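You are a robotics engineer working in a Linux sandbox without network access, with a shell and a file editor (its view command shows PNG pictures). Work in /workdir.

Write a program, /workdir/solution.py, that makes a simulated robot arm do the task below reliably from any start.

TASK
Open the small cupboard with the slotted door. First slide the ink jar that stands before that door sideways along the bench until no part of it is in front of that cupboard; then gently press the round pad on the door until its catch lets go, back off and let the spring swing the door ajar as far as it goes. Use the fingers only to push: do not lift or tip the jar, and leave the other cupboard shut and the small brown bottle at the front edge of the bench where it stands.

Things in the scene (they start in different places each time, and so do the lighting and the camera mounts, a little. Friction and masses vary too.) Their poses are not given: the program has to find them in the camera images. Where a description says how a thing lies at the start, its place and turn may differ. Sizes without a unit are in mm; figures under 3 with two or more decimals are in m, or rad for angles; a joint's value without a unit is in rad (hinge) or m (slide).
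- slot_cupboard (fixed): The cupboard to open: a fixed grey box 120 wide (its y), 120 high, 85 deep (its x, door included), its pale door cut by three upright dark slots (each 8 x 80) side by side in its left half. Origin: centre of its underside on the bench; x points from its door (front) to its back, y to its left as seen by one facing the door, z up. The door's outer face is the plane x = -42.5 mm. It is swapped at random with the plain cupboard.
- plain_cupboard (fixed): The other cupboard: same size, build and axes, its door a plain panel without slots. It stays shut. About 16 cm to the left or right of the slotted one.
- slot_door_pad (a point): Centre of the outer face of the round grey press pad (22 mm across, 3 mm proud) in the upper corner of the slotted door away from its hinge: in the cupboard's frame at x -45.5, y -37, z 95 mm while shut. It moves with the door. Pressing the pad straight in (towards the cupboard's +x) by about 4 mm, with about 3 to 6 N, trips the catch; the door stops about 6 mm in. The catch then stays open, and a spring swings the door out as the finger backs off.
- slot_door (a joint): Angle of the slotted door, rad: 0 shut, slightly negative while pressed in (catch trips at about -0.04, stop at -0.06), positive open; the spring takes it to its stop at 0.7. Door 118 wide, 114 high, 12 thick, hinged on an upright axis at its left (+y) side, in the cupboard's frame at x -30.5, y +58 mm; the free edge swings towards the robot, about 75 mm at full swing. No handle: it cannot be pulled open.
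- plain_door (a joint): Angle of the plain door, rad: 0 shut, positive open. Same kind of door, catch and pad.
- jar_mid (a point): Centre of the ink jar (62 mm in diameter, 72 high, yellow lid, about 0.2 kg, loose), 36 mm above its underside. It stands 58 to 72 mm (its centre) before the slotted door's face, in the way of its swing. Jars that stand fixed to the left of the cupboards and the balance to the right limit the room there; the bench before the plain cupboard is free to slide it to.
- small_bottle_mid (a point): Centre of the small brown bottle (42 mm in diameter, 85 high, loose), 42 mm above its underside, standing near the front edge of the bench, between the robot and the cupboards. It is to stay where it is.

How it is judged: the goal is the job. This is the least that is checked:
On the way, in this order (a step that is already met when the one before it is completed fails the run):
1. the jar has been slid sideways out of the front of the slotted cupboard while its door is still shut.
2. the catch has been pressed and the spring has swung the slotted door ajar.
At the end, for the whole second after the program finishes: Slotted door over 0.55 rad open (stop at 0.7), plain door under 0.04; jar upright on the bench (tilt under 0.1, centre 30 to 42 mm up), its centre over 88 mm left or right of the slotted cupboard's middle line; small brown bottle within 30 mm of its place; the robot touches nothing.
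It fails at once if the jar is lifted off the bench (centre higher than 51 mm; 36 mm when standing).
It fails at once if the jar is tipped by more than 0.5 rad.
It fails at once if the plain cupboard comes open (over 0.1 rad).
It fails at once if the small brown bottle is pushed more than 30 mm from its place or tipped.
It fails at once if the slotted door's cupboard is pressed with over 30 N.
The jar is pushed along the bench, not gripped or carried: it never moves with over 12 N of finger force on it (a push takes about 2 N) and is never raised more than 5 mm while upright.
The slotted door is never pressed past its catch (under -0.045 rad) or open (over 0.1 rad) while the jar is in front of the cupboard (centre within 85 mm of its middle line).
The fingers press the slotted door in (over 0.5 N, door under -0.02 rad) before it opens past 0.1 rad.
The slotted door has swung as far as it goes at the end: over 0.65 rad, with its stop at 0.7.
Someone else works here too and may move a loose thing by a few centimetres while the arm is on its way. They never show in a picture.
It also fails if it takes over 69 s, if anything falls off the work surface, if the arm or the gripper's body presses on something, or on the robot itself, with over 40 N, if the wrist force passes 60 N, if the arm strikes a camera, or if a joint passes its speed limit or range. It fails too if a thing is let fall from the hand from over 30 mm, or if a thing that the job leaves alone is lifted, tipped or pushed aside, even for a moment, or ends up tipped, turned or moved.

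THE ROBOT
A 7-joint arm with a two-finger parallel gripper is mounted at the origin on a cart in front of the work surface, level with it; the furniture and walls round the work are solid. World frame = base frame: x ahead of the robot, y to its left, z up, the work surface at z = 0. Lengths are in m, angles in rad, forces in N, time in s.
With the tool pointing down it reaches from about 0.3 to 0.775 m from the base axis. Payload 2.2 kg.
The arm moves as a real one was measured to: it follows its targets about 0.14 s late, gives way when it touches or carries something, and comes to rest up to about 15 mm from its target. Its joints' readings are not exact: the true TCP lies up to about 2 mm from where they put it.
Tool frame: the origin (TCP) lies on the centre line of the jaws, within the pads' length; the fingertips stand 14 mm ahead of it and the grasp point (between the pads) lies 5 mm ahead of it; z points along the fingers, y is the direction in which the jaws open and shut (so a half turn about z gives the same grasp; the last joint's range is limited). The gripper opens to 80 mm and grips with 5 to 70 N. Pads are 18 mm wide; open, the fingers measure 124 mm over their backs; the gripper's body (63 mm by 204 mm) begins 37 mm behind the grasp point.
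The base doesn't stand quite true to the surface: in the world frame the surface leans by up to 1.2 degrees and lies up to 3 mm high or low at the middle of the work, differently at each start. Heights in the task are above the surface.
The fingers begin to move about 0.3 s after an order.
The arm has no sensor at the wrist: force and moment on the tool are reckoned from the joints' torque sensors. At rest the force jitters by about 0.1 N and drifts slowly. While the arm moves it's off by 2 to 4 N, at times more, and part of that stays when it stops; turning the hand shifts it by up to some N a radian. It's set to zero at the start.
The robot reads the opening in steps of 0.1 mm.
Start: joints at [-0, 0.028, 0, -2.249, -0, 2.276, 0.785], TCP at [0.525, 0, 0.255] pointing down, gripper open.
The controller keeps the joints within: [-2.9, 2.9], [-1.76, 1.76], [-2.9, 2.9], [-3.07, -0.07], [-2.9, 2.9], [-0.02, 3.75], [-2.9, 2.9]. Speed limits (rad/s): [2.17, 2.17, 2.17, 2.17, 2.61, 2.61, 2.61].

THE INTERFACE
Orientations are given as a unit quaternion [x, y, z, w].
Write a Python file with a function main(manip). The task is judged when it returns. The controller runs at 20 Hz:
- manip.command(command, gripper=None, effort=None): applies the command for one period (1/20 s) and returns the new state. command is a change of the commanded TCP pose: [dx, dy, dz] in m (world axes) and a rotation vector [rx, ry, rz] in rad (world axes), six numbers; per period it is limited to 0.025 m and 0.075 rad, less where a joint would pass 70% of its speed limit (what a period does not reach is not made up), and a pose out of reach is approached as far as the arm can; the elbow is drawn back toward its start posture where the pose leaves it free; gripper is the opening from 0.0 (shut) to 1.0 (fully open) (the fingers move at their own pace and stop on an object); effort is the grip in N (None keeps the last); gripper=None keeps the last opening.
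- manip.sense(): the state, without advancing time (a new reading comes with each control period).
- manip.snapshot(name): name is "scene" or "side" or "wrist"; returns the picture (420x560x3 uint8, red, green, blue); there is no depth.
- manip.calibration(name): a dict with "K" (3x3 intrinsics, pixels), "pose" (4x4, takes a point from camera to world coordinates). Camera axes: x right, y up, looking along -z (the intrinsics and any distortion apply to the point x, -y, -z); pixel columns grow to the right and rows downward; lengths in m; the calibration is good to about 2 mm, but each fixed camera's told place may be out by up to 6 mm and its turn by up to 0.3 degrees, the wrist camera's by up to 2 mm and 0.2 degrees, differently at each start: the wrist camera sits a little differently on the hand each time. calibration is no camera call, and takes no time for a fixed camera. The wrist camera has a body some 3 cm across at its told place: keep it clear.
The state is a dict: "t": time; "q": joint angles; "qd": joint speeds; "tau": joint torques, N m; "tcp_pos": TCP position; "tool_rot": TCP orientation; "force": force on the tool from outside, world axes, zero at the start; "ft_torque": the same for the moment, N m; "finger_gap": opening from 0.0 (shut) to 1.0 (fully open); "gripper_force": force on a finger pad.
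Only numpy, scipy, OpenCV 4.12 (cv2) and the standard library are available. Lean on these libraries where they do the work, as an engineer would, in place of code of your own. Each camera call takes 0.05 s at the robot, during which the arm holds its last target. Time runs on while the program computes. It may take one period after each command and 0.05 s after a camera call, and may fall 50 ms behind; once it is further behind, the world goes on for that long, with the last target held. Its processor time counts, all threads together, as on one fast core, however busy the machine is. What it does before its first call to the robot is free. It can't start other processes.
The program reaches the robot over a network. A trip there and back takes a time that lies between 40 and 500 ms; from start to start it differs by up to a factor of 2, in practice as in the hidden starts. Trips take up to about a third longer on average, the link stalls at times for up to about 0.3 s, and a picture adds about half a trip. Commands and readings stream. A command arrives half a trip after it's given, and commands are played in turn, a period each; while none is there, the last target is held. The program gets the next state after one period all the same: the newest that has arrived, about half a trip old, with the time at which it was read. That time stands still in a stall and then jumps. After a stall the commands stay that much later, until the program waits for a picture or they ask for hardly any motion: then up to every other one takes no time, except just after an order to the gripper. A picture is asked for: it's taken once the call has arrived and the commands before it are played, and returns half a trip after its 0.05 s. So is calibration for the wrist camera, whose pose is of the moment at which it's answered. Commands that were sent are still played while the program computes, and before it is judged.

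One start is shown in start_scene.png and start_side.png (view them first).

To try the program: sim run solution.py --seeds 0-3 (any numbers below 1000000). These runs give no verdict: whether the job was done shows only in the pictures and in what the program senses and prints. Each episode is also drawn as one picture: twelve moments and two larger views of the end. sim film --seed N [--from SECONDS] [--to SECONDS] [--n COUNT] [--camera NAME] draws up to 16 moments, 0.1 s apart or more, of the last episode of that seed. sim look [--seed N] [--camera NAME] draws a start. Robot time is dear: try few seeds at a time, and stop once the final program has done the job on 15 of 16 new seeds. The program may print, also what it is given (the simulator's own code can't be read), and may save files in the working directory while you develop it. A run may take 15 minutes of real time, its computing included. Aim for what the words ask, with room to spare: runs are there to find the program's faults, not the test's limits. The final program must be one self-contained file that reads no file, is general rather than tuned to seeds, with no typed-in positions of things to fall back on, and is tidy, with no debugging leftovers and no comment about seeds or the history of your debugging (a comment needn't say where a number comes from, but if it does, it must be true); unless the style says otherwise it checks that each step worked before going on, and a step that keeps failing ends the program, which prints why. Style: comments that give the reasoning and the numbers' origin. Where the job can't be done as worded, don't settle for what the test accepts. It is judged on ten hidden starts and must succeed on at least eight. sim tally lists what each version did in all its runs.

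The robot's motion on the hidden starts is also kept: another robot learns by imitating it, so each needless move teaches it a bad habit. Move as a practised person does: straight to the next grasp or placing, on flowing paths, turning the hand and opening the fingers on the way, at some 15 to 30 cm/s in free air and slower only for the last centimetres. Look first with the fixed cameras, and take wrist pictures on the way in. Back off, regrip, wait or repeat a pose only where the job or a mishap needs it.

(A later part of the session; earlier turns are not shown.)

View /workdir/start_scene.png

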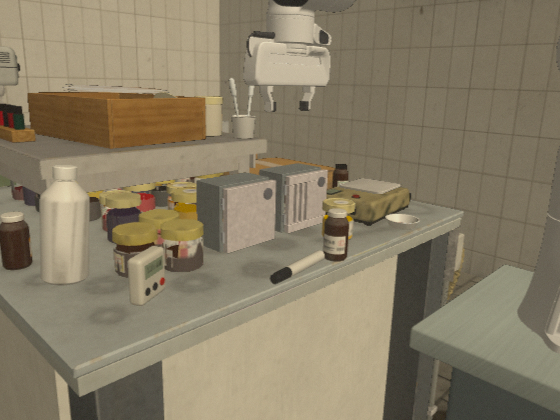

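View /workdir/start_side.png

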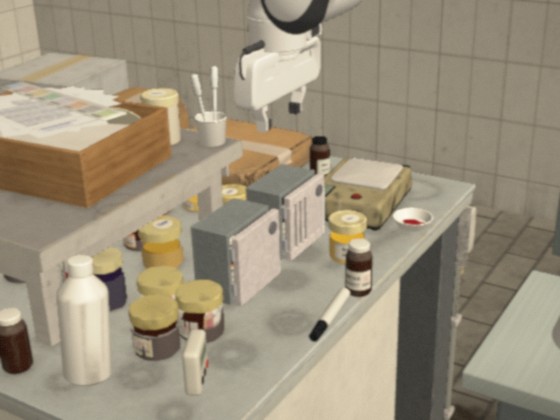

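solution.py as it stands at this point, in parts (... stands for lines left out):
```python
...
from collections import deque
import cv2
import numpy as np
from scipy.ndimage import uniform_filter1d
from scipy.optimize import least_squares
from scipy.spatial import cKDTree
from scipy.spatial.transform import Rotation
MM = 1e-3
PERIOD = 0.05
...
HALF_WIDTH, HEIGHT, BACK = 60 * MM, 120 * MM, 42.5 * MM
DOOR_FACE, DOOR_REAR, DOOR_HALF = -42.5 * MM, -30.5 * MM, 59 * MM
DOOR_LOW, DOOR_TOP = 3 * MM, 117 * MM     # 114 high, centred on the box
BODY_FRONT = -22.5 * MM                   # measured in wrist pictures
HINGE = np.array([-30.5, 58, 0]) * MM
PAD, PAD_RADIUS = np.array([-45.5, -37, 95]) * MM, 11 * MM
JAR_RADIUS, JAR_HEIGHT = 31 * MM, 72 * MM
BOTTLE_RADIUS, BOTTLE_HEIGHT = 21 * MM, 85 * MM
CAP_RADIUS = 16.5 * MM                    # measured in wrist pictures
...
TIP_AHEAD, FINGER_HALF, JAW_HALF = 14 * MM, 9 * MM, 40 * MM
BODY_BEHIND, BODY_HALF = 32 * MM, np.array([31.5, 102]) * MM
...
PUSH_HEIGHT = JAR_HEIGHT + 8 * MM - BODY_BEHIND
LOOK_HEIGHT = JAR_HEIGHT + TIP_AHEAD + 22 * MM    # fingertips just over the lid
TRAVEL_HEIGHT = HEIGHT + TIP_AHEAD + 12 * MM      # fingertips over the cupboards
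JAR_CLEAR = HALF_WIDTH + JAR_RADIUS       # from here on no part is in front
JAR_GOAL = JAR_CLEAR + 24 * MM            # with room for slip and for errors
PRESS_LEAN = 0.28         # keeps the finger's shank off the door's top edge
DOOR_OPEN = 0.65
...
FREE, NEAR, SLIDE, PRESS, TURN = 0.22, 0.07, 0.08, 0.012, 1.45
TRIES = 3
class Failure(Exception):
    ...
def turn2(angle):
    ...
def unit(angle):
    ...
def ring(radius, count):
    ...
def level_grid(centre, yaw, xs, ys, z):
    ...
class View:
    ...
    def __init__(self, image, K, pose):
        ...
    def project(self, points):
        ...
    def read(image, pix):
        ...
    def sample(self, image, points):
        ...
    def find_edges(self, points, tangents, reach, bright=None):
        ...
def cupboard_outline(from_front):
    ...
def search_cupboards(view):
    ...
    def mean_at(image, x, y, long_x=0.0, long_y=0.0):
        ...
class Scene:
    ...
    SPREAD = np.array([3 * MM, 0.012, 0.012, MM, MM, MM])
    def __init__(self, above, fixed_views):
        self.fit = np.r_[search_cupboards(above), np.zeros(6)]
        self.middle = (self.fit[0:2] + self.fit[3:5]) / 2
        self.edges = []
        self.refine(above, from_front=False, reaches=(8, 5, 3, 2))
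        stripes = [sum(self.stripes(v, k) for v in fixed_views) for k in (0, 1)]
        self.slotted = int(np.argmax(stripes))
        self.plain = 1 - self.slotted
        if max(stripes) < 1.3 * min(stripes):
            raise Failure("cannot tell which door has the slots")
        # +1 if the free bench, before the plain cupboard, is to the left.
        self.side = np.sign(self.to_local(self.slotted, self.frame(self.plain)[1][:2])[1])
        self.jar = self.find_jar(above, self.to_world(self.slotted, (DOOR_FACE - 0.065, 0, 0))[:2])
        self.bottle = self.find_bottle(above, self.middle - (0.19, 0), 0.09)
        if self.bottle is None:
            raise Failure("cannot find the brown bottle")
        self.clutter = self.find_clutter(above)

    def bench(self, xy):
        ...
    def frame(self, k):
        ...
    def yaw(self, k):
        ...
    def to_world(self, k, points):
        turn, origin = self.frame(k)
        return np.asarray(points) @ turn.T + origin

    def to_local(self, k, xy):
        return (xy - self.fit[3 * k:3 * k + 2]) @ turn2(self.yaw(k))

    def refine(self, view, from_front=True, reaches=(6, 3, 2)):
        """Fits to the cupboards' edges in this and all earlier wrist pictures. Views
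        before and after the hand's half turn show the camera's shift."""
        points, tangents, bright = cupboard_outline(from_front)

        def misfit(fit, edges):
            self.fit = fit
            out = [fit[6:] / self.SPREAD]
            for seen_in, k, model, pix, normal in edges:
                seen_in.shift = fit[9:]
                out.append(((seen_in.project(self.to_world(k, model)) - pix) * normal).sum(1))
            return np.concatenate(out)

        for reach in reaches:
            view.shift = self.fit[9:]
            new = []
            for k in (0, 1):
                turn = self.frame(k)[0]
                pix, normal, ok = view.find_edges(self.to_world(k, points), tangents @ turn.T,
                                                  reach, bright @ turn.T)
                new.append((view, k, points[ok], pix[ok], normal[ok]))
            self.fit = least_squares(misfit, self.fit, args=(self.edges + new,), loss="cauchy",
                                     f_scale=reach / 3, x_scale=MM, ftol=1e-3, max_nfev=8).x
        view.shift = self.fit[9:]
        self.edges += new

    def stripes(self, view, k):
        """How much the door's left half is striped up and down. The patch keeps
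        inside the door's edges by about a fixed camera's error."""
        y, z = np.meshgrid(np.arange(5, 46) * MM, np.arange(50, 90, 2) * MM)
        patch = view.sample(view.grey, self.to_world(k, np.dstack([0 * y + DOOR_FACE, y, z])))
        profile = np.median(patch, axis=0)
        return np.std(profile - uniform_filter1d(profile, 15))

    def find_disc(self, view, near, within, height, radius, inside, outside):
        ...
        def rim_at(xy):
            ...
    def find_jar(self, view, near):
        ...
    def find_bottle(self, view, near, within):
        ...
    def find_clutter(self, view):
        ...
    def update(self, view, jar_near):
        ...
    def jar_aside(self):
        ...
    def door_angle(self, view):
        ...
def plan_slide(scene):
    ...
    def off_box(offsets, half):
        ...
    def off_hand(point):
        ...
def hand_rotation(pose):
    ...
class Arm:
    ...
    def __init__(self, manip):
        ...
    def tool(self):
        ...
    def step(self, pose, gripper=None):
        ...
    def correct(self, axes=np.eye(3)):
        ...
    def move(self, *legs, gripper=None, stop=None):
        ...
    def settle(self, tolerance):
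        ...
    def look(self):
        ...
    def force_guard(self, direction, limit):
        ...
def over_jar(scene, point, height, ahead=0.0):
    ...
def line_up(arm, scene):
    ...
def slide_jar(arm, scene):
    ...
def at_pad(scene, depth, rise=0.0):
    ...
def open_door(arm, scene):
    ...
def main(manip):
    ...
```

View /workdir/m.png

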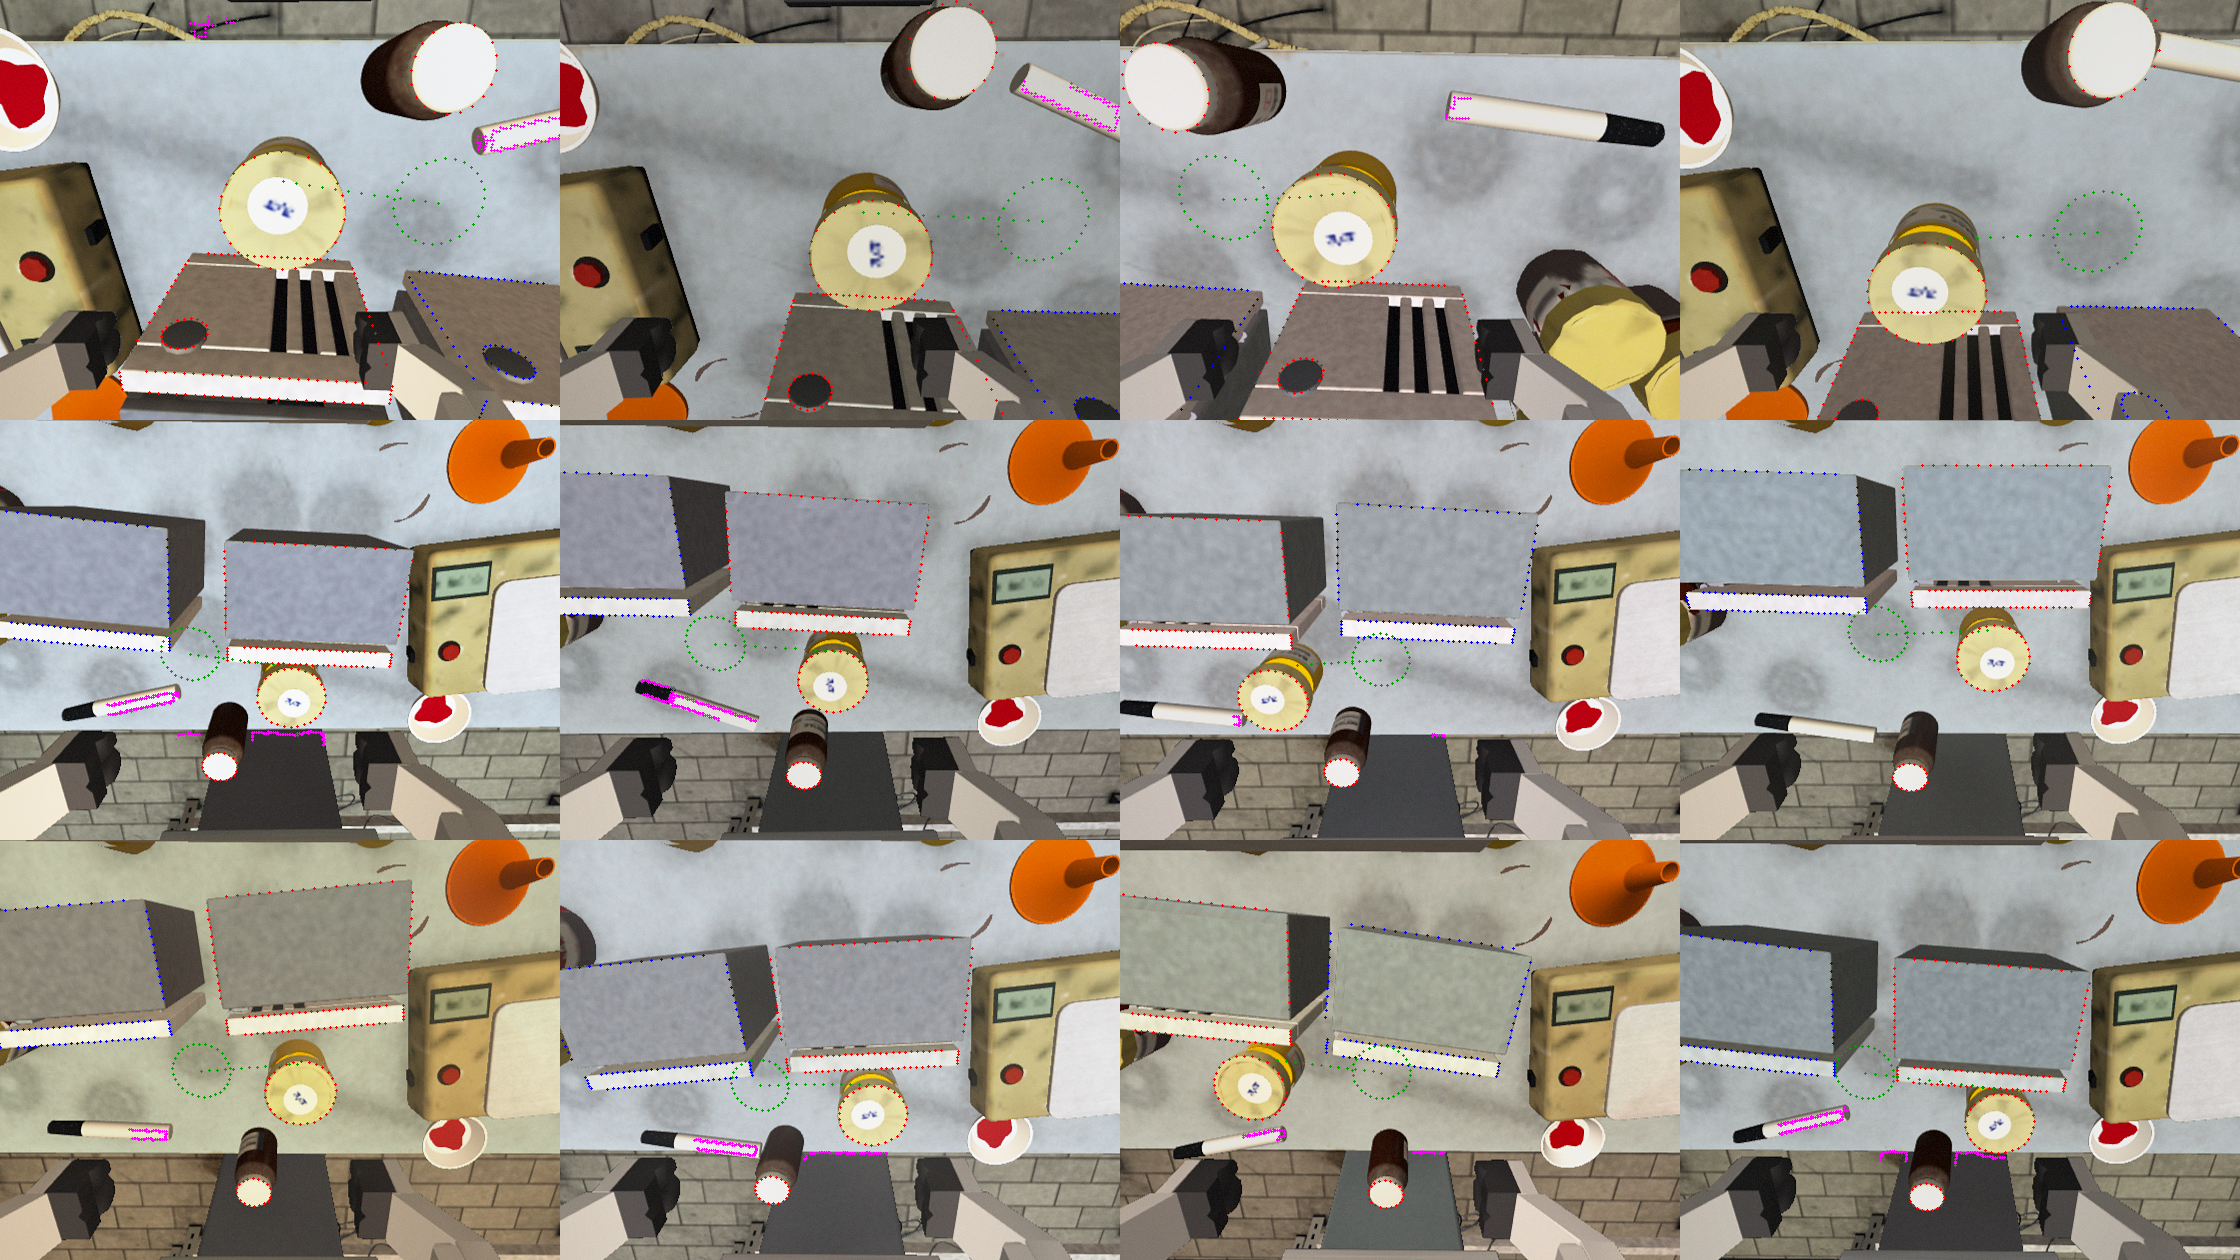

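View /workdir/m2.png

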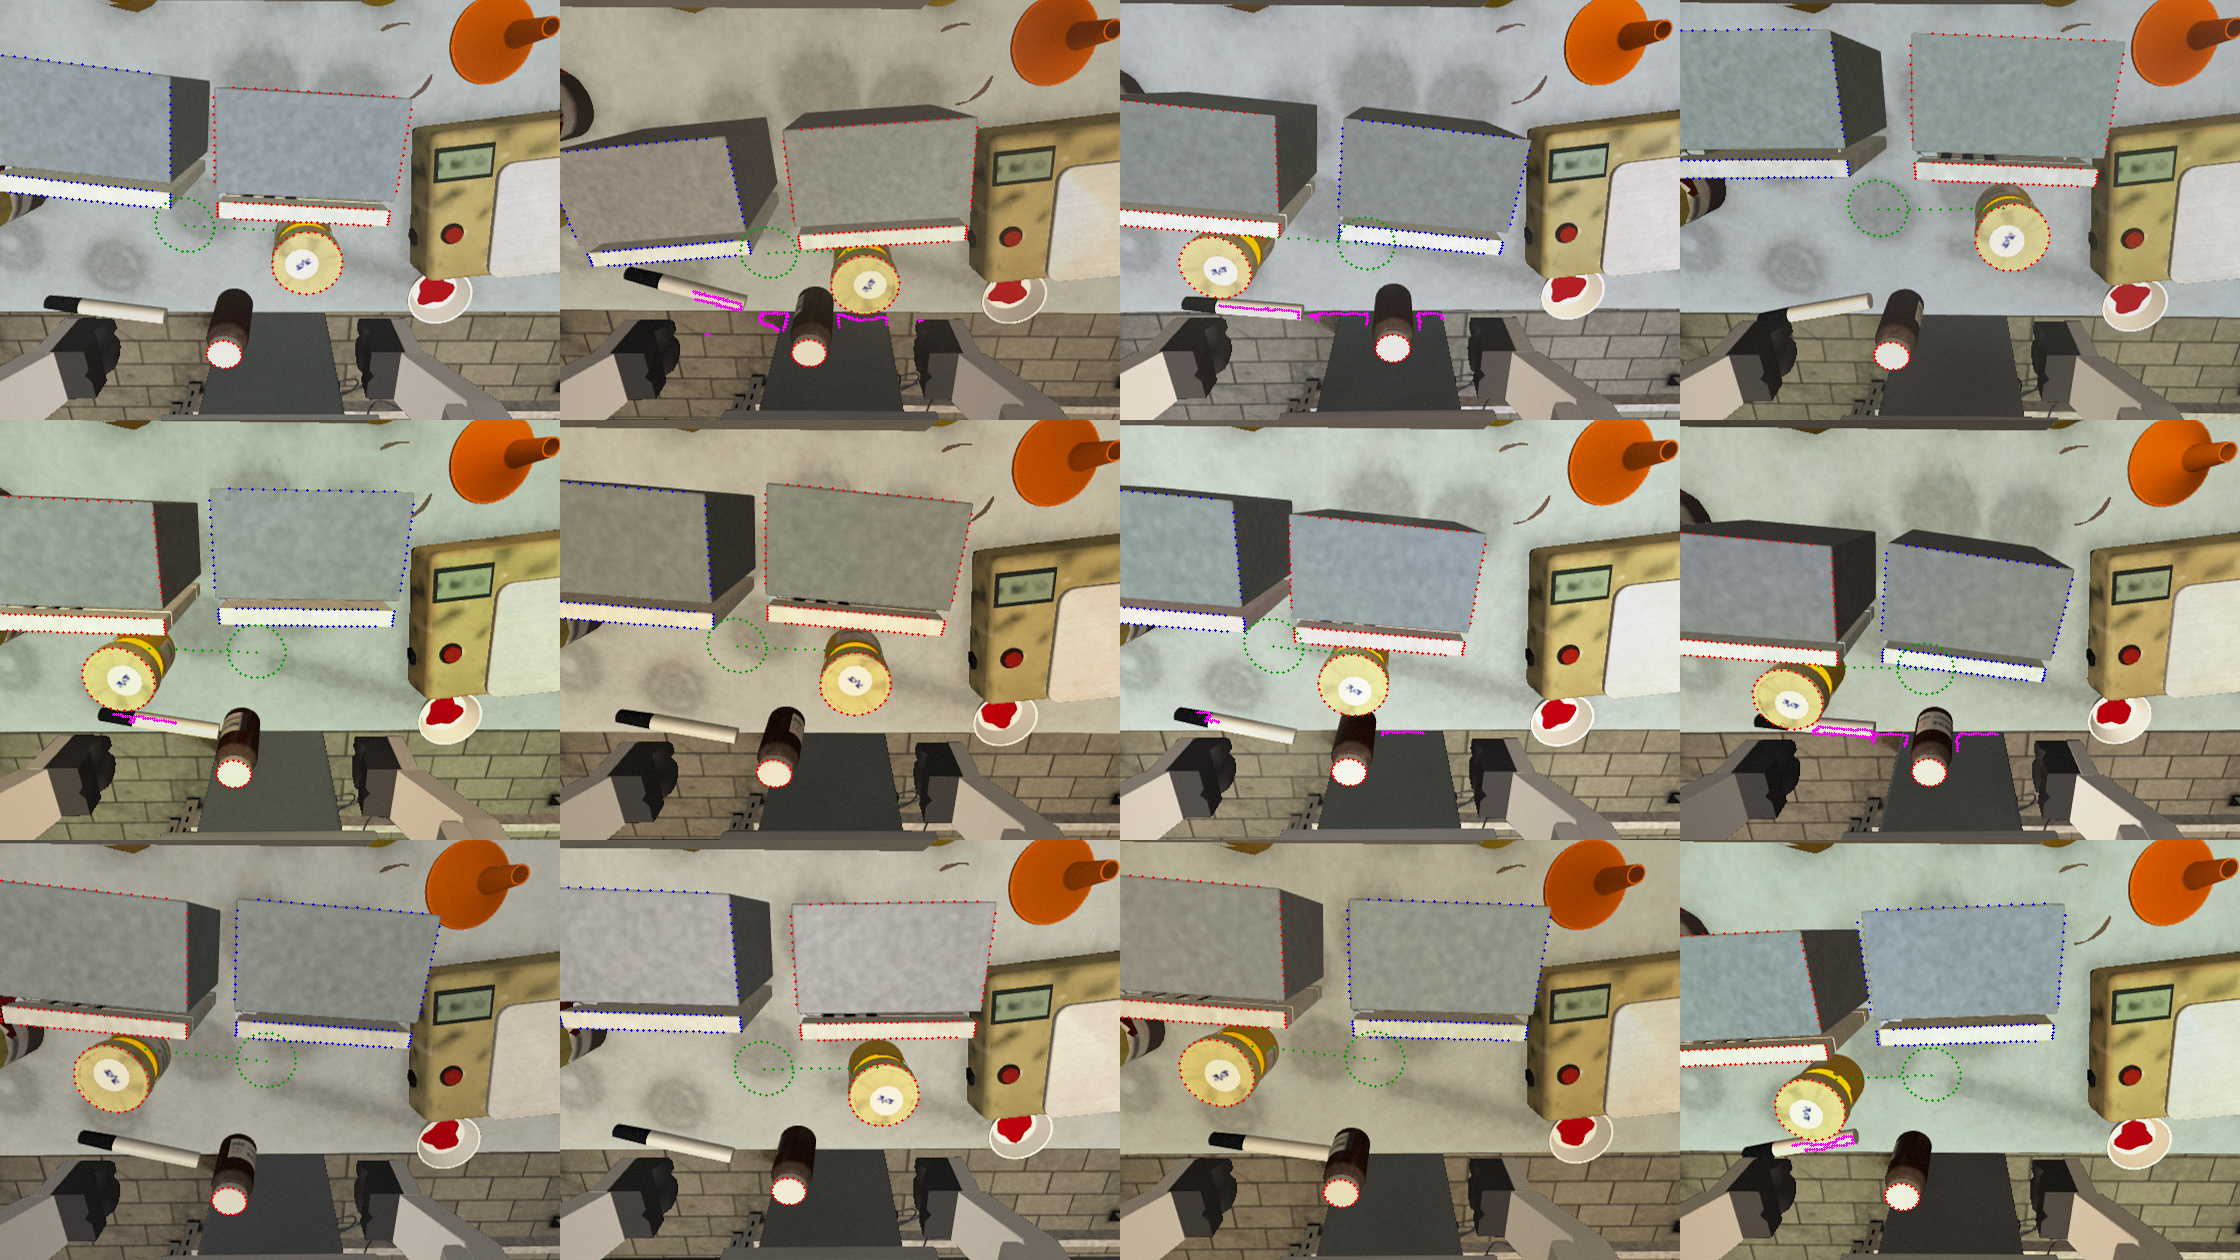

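```bash
cd /workdir; python3 - <<'E'
s=open('solution.py').read()
a=s.index('    def refine(');b=s.index('    def stripes(')
s=s[:a]+'''    def refine(self, view, from_front=True):
        """Fits to the cupboards' edges in this and all earlier wrist pictures. Views
        before and after the hand's half turn show the camera's shift."""
        points, tangents, bright = cupboard_outline(from_front)

        def misfit(fit, edges, scale):
            self.fit = fit
            # An edge's points err together, so the expected sizes need extra weight.
            out = [3 * fit[6:] / self.SPREAD]
            for seen_in, k, model, pix, normal in edges:
                seen_in.shift = fit[9:]
                off = ((seen_in.project(self.to_world(k, model)) - pix) * normal).sum(1)
                out.append(off / np.sqrt(1 + (off / scale) ** 2))     # outliers level off
            return np.concatenate(out)

        for reach in (9, 5, 3, 2):
            # The grey box may melt into the bench, so the doors' bright tops lead.
            use = bright.any(1) | from_front | (reach < 5)
            view.shift = self.fit[9:]
            new = []
            for k in (0, 1):
                turn = self.frame(k)[0]
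                pix, normal, ok = view.find_edges(self.to_world(k, points), tangents @ turn.T,
                                                  reach, bright @ turn.T)
                ok &= use
                new.append((view, k, points[ok], pix[ok], normal[ok]))
            self.fit = least_squares(misfit, self.fit, args=(self.edges + new, reach / 2),
                                     x_scale=MM, ftol=1e-3, max_nfev=8).x
        view.shift = self.fit[9:]
        self.edges += new

'''+s[b:]
s=s.replace("from_front=False, reaches=(8, 5, 3, 2))","from_front=False)")
open('solution.py','w').write(s)
E
OMP_NUM_THREADS=1 python3 t.py
```

View /workdir/m.png

```text
c50 c154 [-3.9 10.5 -2.3] [5.  0.7 0.7 0.5] jar [-57.1   7.3] gap 15.3 [-2.3 -4.6] 0.33 0.02
c54 c88    upd [-2.8  0.6] [-1.4  1.4] [-0.7  1.  -2.8 -0.2  1.6 -3.1 -0.6  7.5 -3.4 -0.6 -0.5 -0.1] 0.14426656000000015
c57 c155 [-1.1  2.6 -1.3] [12.1  0.8  2.1  0.6] jar [-64.2  -9.1] gap 29.7 [-0. -0.] 0.29 0.02
c55 c88    upd [-1.6 -1. ] [-1.3 -1.4] [ 1.8  0.9 -1.9  2.5  0.2 -3.7  2.1 11.8 -4.4 -0.   1.   0.1] 0.1568852999999999
c57 c138 [-0.1  5.1  0.8] [12.9  0.5  1.5  0.2] jar [-71.1 -22.7] gap 21.7 [6.9 4.6] 0.28 0.02
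c57 c103    upd [-0.   0.8] [ 2.  -0.2] [-0.3  0.6  0.3 -0.2  0.8  1.4 -0.1  0.5  4.5 -0.6  0.3  0.1] 0.1593437200000003
c55 c138 [-1.3 -0.6 -0.4] [2.4 0.6 1.5 0.4] jar [-59.3  -0.4] gap 22.4 [2.3 2.3] 0.32 0.02
c55 c90    upd [-1.2  0.5] [ 1.2 -0.1] [-0.3 -0.1  1.3 -0.4 -0.1 -0.1 -0.1 -2.5  4.7 -0.1  0.2  0.1] 0.1575735469999997
c49 c119 [-3.   4.2 -0.1] [3.8 0.6 2.4 0.4] jar [-72.3  11.7] gap 37.8 [0. 0.] 0.29 0.02
c52 c124 [-3.  -2.5 -2.3] [1.9 0.4 1.  0.2] jar [-66.6  -1. ] gap 18.0 [-2.3 -0. ] 0.29 0.02
c55 c103 [-3.8  3.  -4.4] [32.7  0.5 14.2  0.3] jar [-62.4  -9. ] gap 24.8 [-2.3 -2.3] 0.32 0.02
c60 c151 [-0.  -3.2 -2.6] [4.9 0.7 1.9 0.4] jar [-58.5 -24.4] gap 11.3 [-2.3 -2.3] 0.30 0.02
c56 c130 [-1.9  7.4 -2.3] [8.3 1.  1.2 0.6] jar [-58.4 -11.4] gap 23.9 [-0. -0.] 0.29 0.02
c59 c114 [-2.  -2.4 -3.9] [7.3 1.  1.2 0.4] jar [-62.8  13.1] gap 13.4 [-4.6 -0. ] 0.28 0.02
c53 c151 [-3.3 10.  -1.9] [27.8  0.4  3.6  0.5] jar [-58.   13.8] gap 18.6 [ 2.3 -0. ] 0.27 0.02
c53 c119 [0.6 0.2 0.2] [6.6 0.7 0.9 0.3] jar [-60.7 -15.7] gap 24.4 [2.3 2.3] 0.27 0.01
c63 c112 [-0.8  3.5 -0.8] [22.9  0.6  4.4  0.3] jar [-62.    1.4] gap 27.5 [-0. -0.] 0.33 0.02
c51 c103 [ 1.3 -1.9 -1.3] [13.1  1.   1.7  0.5] jar [-68.3  -8.4] gap 28.6 [2.3 2.3] 0.32 0.01
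c61 c139 [-2.   4.5 -2.8] [14.7  0.8  0.7  0.4] jar [-57.4  21.8] gap 22.9 [-0. -0.] 0.20 0.01
c62 c141 [-3.1  6.1 -3.1] [37.2  0.7 15.3  0.4] jar [-62.8   3.4] gap 16.2 [4.6 2.3] 0.18 0.01
c59 c110 [-0.8  2.8 -1. ] [22.9  0.4  5.3  0.3] jar [-58.9  17. ] gap 24.4 [-0. -0.] 0.21 0.01
c56 c125 [-3.1  1.8 -1.9] [2.2 0.6 0.7 0.4] jar [-68.2  -4.2] gap 33.7 [-0. -0.] 0.20 0.01
c54 c97 [-1.9  6.5 -1. ] [20.9  0.6  1.2  0.2] jar [-59.2  15.6] gap 22.9 [-2.3 -2.3] 0.19 0.01
c60 c133 [-1.7  0.7 -1.3] [13.6  0.7  2.7  0.3] jar [-65.2 -14. ] gap 30.7 [-0. -0.] 0.21 0.01
```

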